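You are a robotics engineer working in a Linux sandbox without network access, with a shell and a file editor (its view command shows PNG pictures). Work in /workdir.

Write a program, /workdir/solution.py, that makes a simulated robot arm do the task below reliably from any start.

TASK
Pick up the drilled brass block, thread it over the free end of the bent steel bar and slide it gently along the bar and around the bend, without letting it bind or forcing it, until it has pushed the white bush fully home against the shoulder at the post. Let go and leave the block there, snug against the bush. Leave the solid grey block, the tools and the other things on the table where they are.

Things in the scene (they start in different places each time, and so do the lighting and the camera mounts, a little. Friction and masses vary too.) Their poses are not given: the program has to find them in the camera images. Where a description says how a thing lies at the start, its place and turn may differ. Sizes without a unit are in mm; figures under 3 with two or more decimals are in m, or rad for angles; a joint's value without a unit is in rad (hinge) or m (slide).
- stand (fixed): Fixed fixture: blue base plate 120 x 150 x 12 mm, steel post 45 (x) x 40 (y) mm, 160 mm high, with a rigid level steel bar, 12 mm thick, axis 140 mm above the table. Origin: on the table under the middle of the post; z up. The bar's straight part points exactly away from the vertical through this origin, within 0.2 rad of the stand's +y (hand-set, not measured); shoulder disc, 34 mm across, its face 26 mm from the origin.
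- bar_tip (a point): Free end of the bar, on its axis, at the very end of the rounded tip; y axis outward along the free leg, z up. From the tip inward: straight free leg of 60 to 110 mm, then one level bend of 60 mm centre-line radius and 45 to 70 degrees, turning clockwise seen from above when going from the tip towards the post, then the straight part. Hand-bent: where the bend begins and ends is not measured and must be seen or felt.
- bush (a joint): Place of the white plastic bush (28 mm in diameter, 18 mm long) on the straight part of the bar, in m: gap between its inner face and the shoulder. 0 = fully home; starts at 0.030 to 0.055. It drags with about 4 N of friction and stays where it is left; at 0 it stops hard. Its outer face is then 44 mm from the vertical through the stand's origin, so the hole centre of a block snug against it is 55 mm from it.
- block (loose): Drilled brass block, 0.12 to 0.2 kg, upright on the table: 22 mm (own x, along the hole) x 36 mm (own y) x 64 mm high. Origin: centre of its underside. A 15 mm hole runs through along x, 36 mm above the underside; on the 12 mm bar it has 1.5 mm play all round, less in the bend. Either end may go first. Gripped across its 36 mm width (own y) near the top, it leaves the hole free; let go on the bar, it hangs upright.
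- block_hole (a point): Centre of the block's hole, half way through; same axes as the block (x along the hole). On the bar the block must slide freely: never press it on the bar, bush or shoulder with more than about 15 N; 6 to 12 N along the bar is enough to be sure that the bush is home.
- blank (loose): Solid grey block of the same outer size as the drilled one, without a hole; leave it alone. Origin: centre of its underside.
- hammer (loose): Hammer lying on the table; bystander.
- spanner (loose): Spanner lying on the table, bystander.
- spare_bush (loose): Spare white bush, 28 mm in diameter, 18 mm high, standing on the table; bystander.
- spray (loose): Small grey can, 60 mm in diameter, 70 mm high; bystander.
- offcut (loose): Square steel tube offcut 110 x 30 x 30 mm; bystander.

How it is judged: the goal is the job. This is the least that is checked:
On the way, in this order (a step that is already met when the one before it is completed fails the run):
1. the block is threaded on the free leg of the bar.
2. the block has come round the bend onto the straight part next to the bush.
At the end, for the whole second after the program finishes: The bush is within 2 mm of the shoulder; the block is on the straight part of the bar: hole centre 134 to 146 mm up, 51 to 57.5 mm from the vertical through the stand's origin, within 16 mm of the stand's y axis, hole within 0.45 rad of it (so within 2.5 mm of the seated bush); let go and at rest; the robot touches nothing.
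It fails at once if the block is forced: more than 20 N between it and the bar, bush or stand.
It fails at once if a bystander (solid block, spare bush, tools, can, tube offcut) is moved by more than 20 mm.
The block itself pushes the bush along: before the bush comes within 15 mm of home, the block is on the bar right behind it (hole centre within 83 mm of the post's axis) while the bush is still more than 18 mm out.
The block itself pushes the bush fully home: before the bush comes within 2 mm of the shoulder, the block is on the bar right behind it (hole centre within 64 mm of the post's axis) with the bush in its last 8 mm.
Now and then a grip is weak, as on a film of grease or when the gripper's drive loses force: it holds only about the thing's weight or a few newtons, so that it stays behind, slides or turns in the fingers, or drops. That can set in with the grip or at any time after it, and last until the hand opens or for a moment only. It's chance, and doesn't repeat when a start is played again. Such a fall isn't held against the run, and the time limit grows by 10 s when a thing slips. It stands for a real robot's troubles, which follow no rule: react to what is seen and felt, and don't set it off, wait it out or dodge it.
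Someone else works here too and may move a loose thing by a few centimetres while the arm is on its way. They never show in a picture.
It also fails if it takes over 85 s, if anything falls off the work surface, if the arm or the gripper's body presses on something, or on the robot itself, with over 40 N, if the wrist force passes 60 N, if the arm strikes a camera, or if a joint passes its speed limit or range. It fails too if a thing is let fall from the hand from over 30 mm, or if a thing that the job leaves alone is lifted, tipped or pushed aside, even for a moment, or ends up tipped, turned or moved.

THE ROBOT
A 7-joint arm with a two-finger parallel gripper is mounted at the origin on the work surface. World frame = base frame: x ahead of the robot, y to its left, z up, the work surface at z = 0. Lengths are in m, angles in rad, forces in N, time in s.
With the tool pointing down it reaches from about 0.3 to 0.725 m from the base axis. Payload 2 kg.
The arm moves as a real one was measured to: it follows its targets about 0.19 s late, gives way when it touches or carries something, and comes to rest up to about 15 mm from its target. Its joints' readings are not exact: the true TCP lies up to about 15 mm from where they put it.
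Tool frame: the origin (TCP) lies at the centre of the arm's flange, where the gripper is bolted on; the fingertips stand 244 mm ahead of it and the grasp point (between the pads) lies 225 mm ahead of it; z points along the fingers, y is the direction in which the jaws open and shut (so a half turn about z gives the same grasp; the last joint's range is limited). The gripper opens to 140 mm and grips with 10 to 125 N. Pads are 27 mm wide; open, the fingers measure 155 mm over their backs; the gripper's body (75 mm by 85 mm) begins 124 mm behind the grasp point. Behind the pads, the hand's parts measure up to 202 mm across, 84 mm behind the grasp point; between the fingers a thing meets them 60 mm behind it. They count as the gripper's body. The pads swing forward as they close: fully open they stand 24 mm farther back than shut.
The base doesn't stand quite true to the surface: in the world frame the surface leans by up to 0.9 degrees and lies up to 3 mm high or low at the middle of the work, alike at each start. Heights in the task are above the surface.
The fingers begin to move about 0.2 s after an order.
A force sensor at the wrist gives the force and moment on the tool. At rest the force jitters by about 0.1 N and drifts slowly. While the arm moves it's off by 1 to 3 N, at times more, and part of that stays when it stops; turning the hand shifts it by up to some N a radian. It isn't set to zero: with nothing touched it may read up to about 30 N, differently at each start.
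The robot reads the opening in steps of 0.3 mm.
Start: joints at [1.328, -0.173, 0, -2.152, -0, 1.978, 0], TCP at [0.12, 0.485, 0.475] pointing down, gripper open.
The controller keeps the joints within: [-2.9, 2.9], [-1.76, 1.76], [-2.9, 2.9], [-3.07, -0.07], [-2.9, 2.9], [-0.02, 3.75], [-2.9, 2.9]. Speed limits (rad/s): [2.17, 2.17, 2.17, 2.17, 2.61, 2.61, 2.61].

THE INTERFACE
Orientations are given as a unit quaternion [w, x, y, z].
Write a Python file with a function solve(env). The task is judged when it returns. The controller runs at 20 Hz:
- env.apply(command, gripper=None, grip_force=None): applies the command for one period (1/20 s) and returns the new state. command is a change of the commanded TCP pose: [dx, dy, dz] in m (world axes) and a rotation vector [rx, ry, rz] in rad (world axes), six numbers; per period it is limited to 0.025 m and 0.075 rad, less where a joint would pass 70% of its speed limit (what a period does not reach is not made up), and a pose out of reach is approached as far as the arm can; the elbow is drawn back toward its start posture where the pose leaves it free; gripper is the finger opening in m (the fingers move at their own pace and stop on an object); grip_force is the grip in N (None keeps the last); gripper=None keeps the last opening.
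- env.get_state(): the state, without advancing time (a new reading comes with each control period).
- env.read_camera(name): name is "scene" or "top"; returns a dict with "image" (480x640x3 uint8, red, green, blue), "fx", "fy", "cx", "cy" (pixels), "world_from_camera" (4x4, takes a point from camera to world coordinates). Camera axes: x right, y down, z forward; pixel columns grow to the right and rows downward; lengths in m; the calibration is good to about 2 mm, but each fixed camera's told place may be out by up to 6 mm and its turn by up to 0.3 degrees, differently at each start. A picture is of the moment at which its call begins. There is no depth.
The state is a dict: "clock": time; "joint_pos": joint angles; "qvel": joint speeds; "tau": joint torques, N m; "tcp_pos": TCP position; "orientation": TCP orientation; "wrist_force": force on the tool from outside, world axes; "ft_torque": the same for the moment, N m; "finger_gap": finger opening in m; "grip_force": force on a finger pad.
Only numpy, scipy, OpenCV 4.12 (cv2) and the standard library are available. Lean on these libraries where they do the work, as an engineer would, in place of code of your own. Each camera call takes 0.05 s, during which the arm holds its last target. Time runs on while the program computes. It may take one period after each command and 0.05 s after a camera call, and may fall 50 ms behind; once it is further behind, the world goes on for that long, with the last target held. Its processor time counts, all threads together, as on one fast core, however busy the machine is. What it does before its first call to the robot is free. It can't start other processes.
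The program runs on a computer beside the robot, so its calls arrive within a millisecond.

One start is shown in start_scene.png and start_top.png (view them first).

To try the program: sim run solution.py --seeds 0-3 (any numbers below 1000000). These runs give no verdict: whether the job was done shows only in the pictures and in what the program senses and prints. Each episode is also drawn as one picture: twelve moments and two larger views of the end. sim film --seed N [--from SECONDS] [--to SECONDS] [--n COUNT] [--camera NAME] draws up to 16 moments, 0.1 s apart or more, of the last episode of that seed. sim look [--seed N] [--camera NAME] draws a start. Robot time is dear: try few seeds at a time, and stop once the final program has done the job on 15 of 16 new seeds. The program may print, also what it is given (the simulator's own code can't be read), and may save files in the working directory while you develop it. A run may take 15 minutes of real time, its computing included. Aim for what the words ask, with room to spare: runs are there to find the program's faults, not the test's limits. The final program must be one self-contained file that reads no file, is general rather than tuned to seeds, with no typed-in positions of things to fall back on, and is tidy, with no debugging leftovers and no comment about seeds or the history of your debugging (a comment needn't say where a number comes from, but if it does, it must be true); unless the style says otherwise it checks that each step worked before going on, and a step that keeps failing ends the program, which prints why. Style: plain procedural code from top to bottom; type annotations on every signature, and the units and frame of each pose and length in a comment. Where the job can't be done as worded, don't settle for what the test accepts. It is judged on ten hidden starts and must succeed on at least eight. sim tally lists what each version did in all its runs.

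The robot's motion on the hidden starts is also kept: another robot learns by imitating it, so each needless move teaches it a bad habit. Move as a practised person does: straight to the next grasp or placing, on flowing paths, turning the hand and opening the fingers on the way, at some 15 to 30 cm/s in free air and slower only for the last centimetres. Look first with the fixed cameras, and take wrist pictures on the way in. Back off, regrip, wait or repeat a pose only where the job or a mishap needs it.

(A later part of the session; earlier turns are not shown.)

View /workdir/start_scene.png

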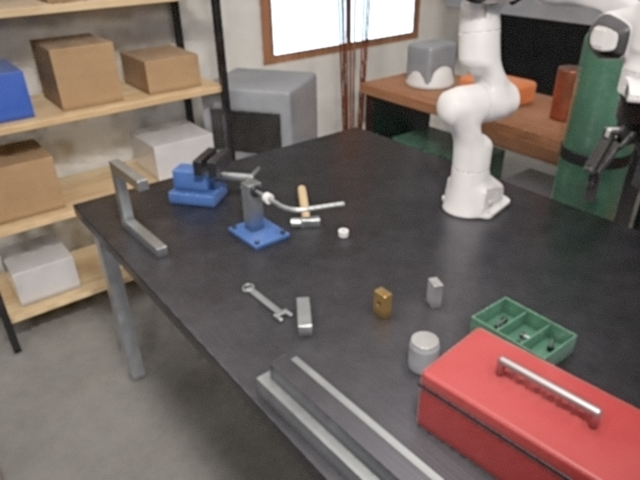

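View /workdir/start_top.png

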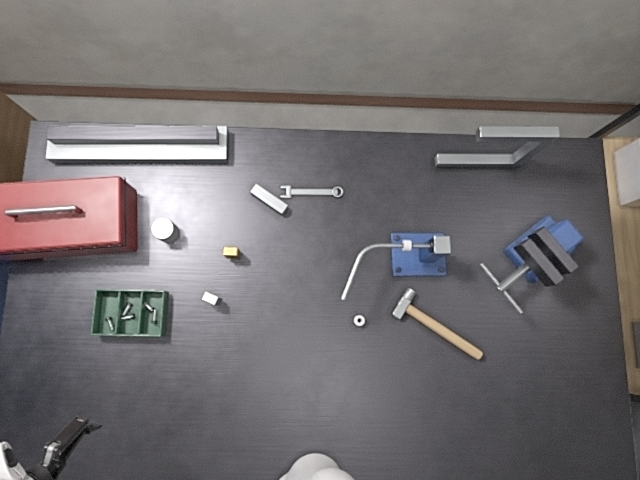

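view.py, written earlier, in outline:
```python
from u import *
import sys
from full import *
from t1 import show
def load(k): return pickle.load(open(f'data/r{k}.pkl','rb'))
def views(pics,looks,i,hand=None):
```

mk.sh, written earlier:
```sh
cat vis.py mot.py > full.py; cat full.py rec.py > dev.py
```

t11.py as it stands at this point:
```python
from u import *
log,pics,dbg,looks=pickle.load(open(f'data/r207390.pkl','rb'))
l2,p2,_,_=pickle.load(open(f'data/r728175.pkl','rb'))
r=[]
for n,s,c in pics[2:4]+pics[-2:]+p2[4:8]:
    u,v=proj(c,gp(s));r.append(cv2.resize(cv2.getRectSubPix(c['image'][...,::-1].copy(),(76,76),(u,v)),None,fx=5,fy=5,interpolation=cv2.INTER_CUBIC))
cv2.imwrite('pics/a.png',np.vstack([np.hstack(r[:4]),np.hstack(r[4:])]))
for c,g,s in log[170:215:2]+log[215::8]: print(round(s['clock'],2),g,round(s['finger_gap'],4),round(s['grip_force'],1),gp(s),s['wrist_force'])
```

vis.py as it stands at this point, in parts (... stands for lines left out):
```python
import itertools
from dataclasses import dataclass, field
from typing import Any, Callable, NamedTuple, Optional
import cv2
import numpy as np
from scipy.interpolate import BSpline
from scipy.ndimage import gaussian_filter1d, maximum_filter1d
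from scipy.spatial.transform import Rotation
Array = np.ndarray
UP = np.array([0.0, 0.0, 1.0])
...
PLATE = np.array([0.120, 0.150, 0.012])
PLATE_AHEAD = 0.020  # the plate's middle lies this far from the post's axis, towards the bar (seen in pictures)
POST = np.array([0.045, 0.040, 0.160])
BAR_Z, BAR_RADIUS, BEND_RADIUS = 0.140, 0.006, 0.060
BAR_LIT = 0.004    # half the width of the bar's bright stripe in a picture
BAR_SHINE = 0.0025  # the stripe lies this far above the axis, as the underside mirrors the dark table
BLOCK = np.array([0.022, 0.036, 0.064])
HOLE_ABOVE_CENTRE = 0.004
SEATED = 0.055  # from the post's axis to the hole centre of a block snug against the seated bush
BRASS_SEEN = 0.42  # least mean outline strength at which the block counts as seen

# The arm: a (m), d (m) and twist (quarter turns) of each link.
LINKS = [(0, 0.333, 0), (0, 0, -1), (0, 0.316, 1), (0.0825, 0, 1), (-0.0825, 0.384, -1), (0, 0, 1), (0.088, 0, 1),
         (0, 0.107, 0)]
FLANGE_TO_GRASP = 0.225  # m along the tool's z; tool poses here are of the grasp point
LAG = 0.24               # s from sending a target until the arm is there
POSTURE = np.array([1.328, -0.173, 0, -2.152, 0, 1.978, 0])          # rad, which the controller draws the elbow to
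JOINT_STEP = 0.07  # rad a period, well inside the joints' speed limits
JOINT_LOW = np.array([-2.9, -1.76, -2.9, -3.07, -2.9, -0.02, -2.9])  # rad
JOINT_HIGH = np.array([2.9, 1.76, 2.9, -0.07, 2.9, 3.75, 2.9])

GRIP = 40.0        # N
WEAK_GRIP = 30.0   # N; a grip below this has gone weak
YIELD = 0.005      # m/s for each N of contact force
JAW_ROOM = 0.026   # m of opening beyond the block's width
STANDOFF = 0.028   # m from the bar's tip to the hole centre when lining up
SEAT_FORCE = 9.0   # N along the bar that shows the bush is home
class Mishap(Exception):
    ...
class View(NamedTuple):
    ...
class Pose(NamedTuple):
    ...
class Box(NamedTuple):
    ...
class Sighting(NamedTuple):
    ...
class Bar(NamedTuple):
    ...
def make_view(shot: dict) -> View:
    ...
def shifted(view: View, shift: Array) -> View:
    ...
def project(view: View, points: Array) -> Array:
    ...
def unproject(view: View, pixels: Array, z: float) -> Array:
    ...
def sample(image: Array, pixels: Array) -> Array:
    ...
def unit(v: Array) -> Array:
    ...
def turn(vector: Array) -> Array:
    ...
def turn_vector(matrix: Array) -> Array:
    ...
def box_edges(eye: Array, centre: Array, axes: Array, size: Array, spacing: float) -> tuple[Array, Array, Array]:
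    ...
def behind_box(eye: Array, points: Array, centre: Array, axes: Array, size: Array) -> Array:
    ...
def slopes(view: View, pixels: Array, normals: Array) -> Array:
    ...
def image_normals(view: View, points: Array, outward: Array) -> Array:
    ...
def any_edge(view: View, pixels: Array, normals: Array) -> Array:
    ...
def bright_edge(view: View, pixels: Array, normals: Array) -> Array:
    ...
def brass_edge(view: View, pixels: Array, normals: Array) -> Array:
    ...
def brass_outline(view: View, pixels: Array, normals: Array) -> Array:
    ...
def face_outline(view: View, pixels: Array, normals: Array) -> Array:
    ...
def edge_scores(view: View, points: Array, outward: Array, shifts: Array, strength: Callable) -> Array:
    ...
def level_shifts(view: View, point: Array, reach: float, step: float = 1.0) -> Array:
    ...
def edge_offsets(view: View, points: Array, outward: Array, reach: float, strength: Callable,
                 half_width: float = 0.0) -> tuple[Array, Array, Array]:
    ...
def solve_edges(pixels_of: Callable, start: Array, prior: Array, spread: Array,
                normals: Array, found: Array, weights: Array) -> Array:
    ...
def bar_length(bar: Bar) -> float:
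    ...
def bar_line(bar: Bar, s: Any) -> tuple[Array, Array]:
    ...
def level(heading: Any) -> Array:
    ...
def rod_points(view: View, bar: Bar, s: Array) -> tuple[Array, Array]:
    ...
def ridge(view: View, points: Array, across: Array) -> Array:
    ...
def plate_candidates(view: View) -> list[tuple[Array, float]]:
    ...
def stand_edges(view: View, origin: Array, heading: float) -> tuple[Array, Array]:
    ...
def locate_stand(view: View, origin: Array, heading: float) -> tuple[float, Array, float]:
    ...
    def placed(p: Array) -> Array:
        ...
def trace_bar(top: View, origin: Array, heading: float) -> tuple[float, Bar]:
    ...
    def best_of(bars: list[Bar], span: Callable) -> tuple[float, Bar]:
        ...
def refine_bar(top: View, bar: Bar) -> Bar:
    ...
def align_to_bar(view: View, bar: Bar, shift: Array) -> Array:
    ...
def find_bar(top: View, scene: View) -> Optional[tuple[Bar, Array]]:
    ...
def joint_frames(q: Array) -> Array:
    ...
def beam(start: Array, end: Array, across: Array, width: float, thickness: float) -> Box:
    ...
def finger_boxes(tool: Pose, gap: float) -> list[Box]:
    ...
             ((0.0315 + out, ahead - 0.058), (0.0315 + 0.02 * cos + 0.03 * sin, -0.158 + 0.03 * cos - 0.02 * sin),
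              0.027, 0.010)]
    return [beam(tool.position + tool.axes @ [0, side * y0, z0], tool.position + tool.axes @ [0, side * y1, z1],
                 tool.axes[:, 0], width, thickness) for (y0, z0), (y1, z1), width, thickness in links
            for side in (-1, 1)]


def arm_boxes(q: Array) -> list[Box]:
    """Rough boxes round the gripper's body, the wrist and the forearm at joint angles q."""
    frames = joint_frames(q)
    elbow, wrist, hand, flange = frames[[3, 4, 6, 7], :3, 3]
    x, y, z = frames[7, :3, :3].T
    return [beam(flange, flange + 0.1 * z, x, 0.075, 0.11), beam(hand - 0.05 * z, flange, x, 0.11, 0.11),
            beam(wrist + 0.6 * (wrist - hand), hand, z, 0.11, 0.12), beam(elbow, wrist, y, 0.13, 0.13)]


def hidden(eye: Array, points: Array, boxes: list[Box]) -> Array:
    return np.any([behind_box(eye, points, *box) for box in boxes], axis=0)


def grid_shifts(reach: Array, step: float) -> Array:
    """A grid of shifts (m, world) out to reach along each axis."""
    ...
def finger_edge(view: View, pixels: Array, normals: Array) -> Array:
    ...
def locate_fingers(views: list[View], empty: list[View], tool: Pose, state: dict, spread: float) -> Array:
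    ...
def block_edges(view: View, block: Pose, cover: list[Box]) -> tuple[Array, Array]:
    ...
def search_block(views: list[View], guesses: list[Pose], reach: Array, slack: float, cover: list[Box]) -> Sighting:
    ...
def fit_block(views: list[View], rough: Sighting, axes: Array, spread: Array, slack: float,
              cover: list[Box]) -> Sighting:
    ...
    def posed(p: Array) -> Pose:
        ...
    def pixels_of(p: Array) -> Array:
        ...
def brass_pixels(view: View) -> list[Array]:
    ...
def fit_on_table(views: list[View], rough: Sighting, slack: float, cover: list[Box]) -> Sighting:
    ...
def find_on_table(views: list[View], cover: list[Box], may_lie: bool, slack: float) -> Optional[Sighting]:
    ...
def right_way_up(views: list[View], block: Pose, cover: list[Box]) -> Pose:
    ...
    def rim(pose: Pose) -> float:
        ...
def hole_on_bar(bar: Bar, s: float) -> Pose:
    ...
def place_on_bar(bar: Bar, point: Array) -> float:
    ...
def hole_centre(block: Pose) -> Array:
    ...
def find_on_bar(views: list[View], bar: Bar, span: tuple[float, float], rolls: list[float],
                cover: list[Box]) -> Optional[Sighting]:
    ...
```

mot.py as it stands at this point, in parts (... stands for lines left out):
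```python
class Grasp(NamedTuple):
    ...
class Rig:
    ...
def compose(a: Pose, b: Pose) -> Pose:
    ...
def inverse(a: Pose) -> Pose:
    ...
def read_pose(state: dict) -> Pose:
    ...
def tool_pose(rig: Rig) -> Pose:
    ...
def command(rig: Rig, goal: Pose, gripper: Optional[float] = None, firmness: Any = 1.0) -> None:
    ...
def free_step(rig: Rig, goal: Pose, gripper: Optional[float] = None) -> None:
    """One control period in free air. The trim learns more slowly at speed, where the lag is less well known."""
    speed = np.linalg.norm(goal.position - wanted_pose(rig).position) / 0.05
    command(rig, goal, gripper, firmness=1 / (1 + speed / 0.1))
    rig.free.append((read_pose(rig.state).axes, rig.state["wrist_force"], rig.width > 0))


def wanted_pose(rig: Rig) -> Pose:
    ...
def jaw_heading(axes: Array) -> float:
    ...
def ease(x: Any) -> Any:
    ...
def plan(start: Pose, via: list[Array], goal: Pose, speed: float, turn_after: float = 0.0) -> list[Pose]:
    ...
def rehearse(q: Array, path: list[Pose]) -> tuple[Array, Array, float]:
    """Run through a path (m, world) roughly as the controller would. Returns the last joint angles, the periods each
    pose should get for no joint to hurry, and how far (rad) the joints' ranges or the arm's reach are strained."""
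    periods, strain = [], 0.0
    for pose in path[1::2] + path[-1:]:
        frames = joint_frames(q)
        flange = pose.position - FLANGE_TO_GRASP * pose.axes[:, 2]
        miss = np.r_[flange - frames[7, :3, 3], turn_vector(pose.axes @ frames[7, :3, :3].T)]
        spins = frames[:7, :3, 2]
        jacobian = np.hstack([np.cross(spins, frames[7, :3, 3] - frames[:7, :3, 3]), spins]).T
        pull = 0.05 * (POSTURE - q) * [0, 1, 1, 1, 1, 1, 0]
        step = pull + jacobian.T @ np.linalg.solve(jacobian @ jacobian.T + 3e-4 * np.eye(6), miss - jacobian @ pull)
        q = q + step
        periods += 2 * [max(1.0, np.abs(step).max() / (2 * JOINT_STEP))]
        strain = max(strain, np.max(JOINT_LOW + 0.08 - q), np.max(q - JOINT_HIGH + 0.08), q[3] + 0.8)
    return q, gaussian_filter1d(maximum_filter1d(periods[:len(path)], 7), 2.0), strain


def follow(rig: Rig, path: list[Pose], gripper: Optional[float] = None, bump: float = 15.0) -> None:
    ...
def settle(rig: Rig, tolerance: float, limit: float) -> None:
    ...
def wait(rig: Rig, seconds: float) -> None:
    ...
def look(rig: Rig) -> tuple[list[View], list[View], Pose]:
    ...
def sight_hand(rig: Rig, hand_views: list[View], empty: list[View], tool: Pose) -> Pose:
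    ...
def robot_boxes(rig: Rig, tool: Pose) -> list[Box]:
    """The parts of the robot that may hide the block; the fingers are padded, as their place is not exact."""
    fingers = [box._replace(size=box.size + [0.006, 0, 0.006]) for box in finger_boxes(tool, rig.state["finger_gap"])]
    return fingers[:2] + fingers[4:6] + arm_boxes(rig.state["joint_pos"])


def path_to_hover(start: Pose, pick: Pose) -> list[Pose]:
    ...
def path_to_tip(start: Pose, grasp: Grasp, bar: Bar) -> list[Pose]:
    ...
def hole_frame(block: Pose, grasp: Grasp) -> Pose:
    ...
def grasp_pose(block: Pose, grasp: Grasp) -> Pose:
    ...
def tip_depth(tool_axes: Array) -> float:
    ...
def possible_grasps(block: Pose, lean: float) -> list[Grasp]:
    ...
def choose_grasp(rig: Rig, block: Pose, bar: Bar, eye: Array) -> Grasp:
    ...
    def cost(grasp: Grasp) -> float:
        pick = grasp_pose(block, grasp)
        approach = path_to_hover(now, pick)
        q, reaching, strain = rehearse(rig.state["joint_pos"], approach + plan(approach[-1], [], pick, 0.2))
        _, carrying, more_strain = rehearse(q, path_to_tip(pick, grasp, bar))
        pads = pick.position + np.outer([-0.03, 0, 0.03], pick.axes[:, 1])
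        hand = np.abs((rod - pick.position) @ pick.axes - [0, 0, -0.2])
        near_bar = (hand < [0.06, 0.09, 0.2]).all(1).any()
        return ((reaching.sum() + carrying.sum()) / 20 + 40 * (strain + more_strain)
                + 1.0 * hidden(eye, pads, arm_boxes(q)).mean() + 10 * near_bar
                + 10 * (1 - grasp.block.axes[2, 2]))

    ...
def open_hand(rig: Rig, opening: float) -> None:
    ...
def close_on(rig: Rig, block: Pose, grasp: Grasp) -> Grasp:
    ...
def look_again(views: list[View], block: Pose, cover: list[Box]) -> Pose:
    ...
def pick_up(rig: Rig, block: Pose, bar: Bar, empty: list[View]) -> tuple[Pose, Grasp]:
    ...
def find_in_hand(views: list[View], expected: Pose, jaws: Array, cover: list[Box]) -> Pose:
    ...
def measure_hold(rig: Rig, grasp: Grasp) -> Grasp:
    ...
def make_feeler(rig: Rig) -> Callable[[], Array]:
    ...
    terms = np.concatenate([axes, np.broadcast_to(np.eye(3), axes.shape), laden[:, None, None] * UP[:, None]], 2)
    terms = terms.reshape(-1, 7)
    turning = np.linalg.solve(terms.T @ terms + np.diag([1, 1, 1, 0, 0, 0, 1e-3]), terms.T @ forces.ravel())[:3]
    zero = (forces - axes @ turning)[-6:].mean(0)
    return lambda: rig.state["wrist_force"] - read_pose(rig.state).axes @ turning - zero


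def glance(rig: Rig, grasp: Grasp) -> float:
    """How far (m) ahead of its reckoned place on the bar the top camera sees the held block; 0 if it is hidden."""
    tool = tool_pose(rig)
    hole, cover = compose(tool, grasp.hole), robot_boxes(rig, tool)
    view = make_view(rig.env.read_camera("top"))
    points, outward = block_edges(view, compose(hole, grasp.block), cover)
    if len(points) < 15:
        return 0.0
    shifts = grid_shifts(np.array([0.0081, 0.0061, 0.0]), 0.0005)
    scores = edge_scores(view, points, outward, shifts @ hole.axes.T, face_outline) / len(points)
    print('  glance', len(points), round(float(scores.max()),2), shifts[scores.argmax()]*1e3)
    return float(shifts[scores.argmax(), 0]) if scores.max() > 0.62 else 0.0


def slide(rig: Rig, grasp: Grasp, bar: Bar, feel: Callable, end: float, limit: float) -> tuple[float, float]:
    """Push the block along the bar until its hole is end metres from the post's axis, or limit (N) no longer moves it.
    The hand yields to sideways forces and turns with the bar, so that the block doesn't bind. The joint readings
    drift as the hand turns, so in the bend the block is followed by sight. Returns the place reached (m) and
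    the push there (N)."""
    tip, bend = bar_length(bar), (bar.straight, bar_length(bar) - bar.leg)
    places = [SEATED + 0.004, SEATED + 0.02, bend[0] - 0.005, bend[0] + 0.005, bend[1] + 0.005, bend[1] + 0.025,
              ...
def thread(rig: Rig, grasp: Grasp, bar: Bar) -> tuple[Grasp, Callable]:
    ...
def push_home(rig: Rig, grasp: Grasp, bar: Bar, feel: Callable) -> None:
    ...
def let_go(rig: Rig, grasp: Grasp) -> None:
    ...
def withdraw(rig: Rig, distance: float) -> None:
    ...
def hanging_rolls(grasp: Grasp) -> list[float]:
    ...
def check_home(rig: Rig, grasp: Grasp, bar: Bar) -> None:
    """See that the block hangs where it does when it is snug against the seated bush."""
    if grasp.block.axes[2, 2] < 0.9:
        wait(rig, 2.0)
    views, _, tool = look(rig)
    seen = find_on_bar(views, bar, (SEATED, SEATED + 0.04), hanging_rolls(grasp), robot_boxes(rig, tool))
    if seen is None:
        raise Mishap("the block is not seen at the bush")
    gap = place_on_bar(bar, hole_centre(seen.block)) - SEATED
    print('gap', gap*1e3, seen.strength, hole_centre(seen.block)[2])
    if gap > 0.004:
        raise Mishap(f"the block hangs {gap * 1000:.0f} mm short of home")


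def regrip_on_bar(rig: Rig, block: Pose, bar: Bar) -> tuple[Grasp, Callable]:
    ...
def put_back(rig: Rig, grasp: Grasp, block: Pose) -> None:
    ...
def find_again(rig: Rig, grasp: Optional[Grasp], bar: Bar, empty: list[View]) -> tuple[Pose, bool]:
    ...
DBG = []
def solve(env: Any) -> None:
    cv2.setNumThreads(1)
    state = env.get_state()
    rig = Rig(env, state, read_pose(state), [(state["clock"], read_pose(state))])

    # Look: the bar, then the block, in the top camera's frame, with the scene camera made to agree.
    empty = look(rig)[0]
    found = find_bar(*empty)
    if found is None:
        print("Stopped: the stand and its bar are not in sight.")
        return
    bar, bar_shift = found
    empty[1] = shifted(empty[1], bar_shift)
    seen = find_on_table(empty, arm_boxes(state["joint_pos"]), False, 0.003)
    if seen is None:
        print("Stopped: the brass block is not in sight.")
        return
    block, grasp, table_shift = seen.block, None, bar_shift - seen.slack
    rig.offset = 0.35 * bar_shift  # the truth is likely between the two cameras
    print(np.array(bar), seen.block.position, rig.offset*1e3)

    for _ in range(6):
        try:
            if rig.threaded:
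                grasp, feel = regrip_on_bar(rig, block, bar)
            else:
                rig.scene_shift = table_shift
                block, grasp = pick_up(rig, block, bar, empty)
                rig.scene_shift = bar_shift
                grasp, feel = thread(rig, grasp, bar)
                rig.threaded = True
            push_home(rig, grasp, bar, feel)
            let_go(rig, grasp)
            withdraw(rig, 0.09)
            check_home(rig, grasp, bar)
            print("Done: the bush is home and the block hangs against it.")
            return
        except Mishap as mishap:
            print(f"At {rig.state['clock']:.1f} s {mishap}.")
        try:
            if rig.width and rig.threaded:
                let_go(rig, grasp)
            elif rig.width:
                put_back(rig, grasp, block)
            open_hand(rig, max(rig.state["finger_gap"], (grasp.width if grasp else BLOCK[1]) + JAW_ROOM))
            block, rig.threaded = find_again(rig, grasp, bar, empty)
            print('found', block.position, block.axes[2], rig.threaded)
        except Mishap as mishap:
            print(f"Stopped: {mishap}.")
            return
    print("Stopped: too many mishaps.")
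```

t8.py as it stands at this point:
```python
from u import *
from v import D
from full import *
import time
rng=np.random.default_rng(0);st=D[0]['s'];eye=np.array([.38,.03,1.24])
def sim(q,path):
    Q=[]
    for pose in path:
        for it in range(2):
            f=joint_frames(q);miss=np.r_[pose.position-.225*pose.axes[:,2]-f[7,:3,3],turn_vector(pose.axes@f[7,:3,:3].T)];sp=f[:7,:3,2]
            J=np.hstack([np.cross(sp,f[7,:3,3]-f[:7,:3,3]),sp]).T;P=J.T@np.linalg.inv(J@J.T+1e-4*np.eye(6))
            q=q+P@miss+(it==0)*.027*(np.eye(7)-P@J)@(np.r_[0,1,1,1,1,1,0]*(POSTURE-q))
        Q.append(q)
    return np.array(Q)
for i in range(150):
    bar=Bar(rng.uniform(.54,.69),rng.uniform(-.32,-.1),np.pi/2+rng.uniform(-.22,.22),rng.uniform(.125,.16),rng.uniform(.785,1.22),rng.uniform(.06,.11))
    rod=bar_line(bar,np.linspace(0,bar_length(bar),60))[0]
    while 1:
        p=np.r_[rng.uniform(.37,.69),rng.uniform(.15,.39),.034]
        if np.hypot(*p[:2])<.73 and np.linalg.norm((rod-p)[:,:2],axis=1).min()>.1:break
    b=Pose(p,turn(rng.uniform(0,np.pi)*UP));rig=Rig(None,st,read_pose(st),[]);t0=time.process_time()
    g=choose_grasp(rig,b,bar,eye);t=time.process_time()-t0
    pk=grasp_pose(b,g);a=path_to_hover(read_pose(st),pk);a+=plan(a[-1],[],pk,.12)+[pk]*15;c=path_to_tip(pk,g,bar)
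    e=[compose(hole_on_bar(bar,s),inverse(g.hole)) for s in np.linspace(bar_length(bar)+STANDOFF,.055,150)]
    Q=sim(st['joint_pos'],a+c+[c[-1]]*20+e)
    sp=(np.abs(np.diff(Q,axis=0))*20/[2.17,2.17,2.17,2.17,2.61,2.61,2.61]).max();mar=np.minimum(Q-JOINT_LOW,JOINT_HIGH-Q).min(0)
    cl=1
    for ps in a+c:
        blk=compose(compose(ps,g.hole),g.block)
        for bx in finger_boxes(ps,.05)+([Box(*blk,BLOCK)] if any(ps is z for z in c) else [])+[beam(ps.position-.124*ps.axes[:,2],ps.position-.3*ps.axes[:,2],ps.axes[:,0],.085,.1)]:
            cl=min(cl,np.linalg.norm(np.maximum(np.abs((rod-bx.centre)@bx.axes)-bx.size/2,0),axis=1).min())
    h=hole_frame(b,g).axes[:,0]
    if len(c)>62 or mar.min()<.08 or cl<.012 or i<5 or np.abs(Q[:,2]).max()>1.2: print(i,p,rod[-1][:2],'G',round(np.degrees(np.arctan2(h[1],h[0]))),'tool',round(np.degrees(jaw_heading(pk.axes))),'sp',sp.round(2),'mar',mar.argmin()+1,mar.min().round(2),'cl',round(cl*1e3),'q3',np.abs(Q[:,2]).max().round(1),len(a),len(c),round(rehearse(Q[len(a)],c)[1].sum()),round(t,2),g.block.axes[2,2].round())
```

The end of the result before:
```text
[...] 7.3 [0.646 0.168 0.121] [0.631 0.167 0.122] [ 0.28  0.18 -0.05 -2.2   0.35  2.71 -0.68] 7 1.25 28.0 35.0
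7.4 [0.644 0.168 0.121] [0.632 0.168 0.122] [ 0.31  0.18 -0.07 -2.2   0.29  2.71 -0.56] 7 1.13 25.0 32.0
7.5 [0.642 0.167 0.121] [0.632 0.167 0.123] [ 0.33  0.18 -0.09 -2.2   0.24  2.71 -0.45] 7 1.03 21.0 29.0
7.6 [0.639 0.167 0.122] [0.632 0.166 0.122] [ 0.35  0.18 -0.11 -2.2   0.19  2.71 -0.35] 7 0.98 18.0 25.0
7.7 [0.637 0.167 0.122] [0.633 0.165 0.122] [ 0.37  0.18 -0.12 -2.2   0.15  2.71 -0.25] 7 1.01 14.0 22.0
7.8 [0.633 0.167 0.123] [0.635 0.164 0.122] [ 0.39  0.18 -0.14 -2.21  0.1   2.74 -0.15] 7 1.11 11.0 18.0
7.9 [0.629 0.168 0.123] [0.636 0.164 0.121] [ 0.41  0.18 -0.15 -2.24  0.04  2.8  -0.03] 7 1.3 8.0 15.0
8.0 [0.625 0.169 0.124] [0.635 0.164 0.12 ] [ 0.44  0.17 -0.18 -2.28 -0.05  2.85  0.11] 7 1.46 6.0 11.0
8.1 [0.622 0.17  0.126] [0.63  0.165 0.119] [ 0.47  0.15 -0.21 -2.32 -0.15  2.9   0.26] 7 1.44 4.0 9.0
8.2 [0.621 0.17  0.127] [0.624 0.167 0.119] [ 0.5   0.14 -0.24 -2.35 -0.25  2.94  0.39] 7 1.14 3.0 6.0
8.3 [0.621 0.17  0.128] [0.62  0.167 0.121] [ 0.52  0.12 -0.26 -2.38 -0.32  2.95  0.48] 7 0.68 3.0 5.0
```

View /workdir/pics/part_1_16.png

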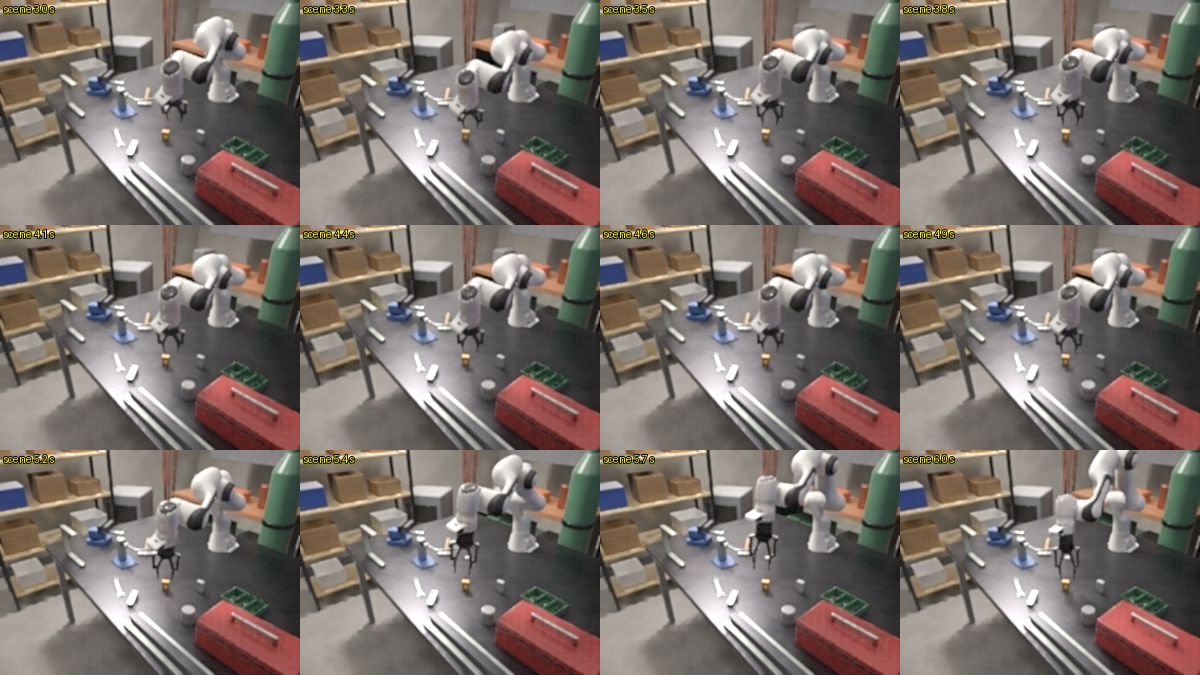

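```bash
cd /workdir; cat > t19.py <<'E'
from view import *
T=[]
for k in sys.argv[1:]:
    log,pics,dbg,looks,calls=load(k)
    pics=[p for i in range(len(pics)-1) if pics[i+1][0]=='scene' for p in pics[i:i+2]]
    E,C0=views(pics,looks,0)[:2];bar,sh=find_bar(*E)
    marks=np.array([bar_line(bar,s)[0]+d*level(bar.heading+np.pi/2) for s,d0 in ((.026,.017),(.044,.016),(.066,.02)) for d in (-d0,d0)]+[[bar.x,bar.y,.16]])
    T.append(show(C0[0],E[0],marks,bar_line(bar,.04)[0],48,38,8))
    for name,i,a,r in calls:
        if name=='fit_block' and looks[i][2]==0 and r[1][0][2]>.1:
            V,C,s,tool=views(pics,looks,i);b=Pose(*r[1]);cover=[Box(*x) for x in a[-1]]
            im=show(C[0],V[0],np.vstack([marks,block_edges(V[0],b,cover)[0]]),bar_line(bar,.04)[0],48,38,8);cv2.putText(im,f'{k} {s["clock"]:.1f} {(place_on_bar(bar,hole_centre(b))-SEATED)*1e3:.1f}',(2,12),0,.5,(0,255,255));T.append(im)
T+=[T[0]*0]*(-len(T)%4)
cv2.imwrite('pics/a.png',np.vstack([np.hstack(T[i:i+4]) for i in range(0,len(T),4)]))
E
python3 t19.py 902439 317713 1828549 778724 29338
```

View /workdir/pics/a.png

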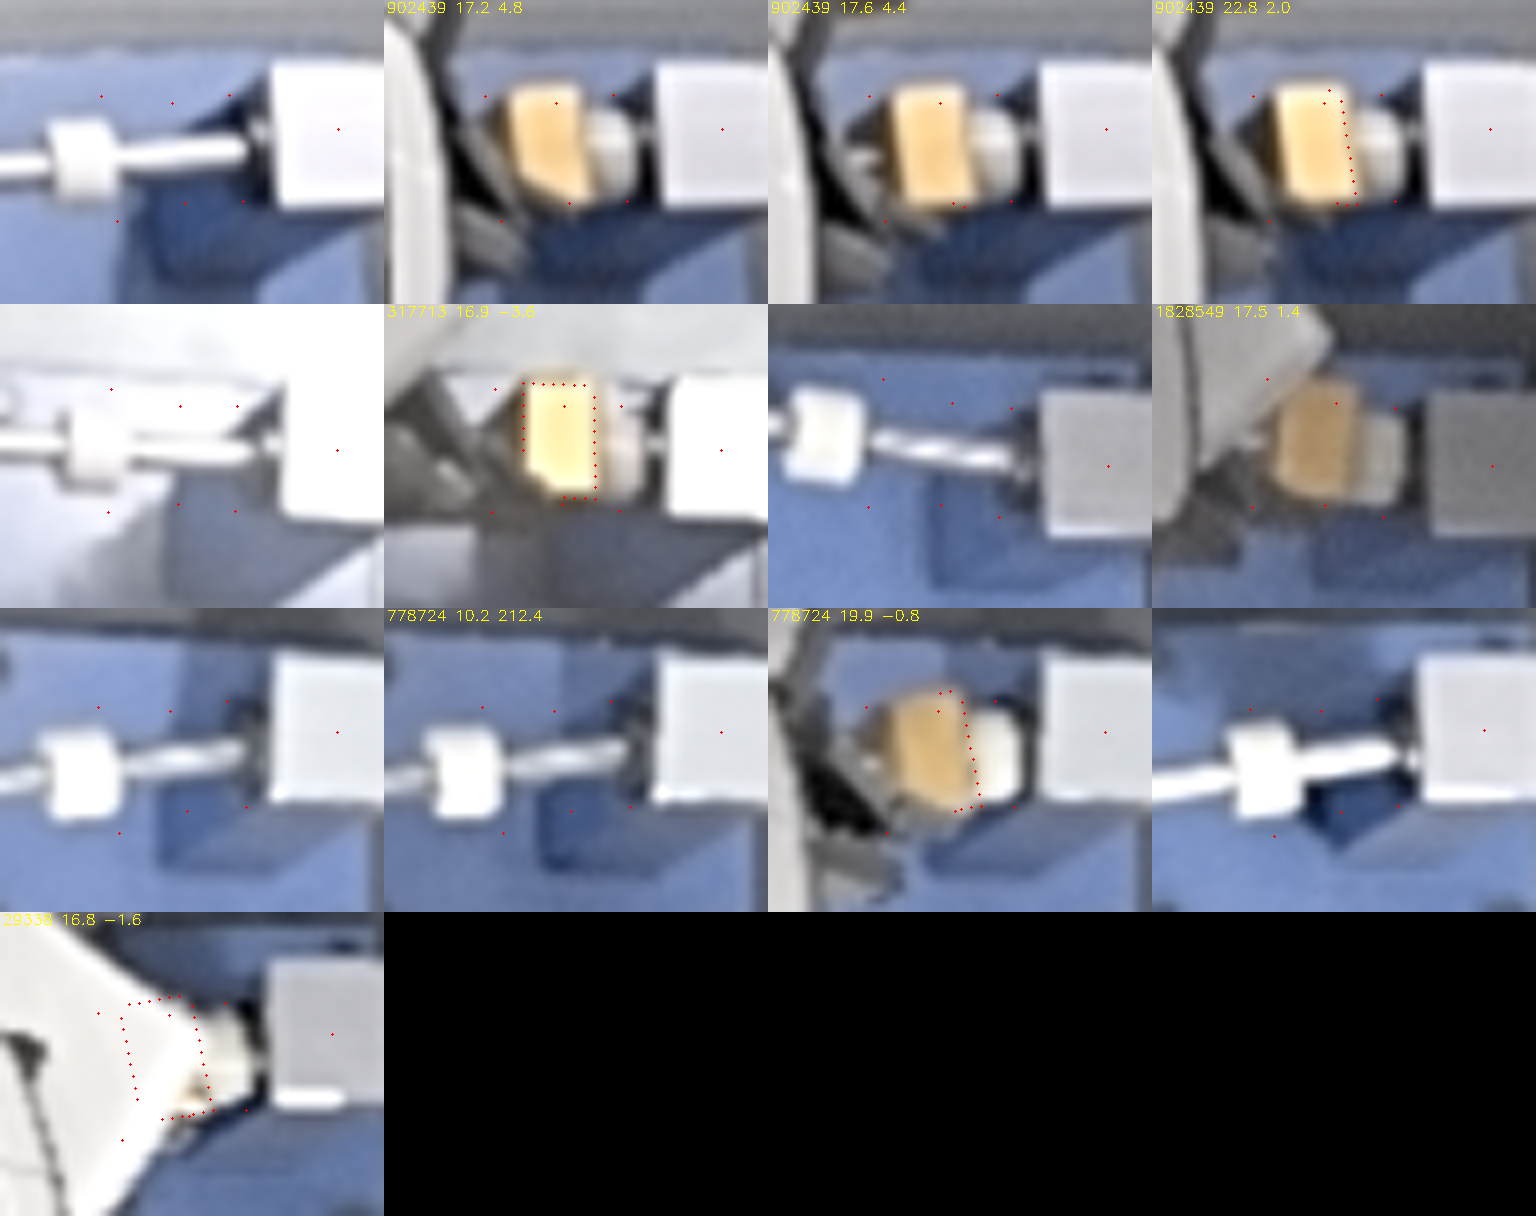

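```bash
cd /workdir; python3 - <<'E'
s=open('vis.py').read()
i=s.index("def arm_boxes");j=s.index("def hidden")
s=s[:i]+'''def arm_boxes(q: Array, offset: Array) -> list[Box]:
    """Rough boxes round the gripper's body, the wrist with its side lug, and the forearm, at joint angles q (rad),
    shifted by offset (m, world)."""
    frames = joint_frames(q)
    elbow, wrist, hand, flange = frames[[3, 4, 6, 7], :3, 3] + offset
    x, y, z = frames[7, :3, :3].T
    return [beam(flange, flange + 0.09 * z, x, 0.065, 0.085), beam(hand - 0.05 * z, flange, x, 0.075, 0.075),
            beam(flange - 0.028 * z, flange - 0.028 * z + 0.06 * (x + y), z, 0.025, 0.055),
            beam(wrist + 0.5 * (wrist - hand), hand, z, 0.08, 0.09), beam(elbow, wrist, frames[4, :3, 1], 0.1, 0.1)]


'''+s[j:]
s=s.replace('arm_boxes(state["joint_pos"])','arm_boxes(state["joint_pos"], tool.position - read_pose(state).position)')
s=s.replace("JOINT_STEP = 0.07  # rad a period, well inside the joints' speed limits","JOINT_PACE = np.array([0.9, 0.8, 0.9, 0.8, 1.4, 1.1, 1.4])           # rad/s at which the arm still tracks well")
open('vis.py','w').write(s)
s=open('mot.py').read()
s=s.replace('arm_boxes(rig.state["joint_pos"])','arm_boxes(rig.state["joint_pos"], rig.offset)').replace("arm_boxes(q))","arm_boxes(q, np.zeros(3)))").replace('find_on_table(empty, arm_boxes(state["joint_pos"]), False','find_on_table(empty, arm_boxes(state["joint_pos"], rig.offset), False')
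s=s.replace("np.abs(step).max() / (2 * JOINT_STEP)","np.max(np.abs(step) / (0.1 * JOINT_PACE))").replace("q[3] + 0.8)","q[3] + 1.2)")
s=s.replace('''The trim learns more slowly at speed, where the lag is less well known."""
    speed = np.linalg.norm(goal.position - wanted_pose(rig).position) / 0.05
    command(rig, goal, gripper, firmness=1 / (1 + speed / 0.1))''','''The trim learns more slowly at speed, where the joints lag unevenly."""
    command(rig, goal, gripper, firmness=1 / (1 + np.abs(rig.state["qvel"][:4]).max() / 0.2))''')
i=s.index("def glance");j=s.index("def slide")
s=s[:i]+'''def glance(rig: Rig, grasp: Grasp) -> float:
    """How far (m) ahead of its reckoned place on the bar the top camera sees the held block; 0 if it is hidden."""
    tool = tool_pose(rig)
    hole, cover = compose(tool, grasp.hole), robot_boxes(rig, tool)
    view = make_view(rig.env.read_camera("top"))
    points, outward = block_edges(view, compose(hole, grasp.block), cover)
    if len(points) < 10:
        print('  glance', len(points))
        return 0.0
    shifts = grid_shifts(np.array([0.0081, 0.0041, 0.0]), 0.0005)
    scores = edge_scores(view, points, outward, shifts @ hole.axes.T, face_outline) / len(points)
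    print('  glance', len(points), round(float(scores.max()),2), shifts[scores.argmax()]*1e3)
    return float(shifts[scores.argmax(), 0]) if scores.max() > 0.65 else 0.0


'''+s[j:]
s=s.replace("    if gap > 0.004:","    if gap > 0.005:")
open('mot.py','w').write(s)
E
sh mk.sh; cat > t20.py <<'E'
from view import *
T=[]
for k in (902439,317713,1828549,778724,29338,353926):
    log,pics,dbg,looks,calls=load(k)
    pics=[p for i in range(len(pics)-1) if pics[i+1][0]=='scene' for p in pics[i:i+2]]
    for i in (2,len(looks)-1):
        V,C,s,tool=views(pics,looks,i);v=V[0]
        P=np.vstack([(lambda r:r[0][r[2]])(box_edges(v.eye,*b,.005)) for b in arm_boxes(s['joint_pos'],looks[i][0])])
        T.append(show(C[0],v,P,tool.position-.2*tool.axes[:,2],128,128,3))
cv2.imwrite('pics/a.png',np.vstack([np.hstack(T[i:i+4]) for i in range(0,len(T),4)]))
E
python3 t20.py; sed -i 's/if len(c)>62/if rehearse(Q[len(a)],c)[1].sum()>75 or Q[:,3].max()>-1.15/' t8.py; python3 t8.py
```

View /workdir/pics/a.png

```text
0 [0.564 0.325 0.034] [ 0.552 -0.015] G -82 tool 98 sp 0.68 mar 4 0.47 cl 17 q3 0.3 79 48 61 0.06 1.0
1 [0.426 0.357 0.034] [0.653 0.137] G -83 tool 97 sp 0.3 mar 4 0.92 cl 17 q3 0.3 67 43 43 0.06 1.0
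2 [0.567 0.242 0.034] [0.521 0.017] G -1 tool -1 sp 0.49 mar 4 0.42 cl 17 q3 0.3 83 37 37 0.05 1.0
3 [0.601 0.276 0.034] [0.592 0.062] G 56 tool 56 sp 0.96 mar 4 0.57 cl 17 q3 0.5 84 49 67 0.06 1.0
4 [0.56  0.231 0.034] [0.477 0.082] G 70 tool 70 sp 0.86 mar 4 0.22 cl 17 q3 0.7 83 51 60 0.06 1.0
10 [0.418 0.383 0.034] [0.595 0.166] G -20 tool 160 sp 0.59 mar 4 0.73 cl 17 q3 0.3 68 39 39 0.05 1.0
21 [0.617 0.385 0.034] [0.583 0.048] G 106 tool 106 sp 0.77 mar 4 0.56 cl 17 q3 0.4 83 79 88 0.06 1.0
24 [0.648 0.302 0.034] [0.573 0.05 ] G 89 tool 89 sp 0.83 mar 4 0.49 cl 17 q3 0.5 87 67 78 0.06 1.0
35 [0.586 0.237 0.034] [0.578 0.127] G -121 tool 59 sp 0.84 mar 4 0.84 cl 17 q3 0.3 85 45 60 0.06 1.0
67 [0.61  0.31  0.034] [0.543 0.06 ] G 77 tool 77 sp 0.75 mar 4 0.5 cl 17 q3 0.5 84 66 76 0.06 1.0
111 [0.583 0.324 0.034] [ 0.425 -0.078] G -79 tool 101 sp 0.64 mar 4 0.07 cl 17 q3 0.4 81 60 73 0.06 1.0
113 [0.549 0.341 0.034] [0.55  0.105] G 79 tool 79 sp 0.76 mar 4 0.55 cl 17 q3 0.5 78 66 76 0.06 1.0
128 [0.662 0.187 0.034] [0.461 0.074] G 47 tool 47 sp 0.79 mar 4 0.15 cl 9 q3 0.5 93 42 50 0.07 1.0
141 [0.481 0.29  0.034] [0.406 0.038] G -34 tool 146 sp 0.49 mar 4 0.05 cl 17 q3 0.3 74 43 46 0.06 1.0
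```

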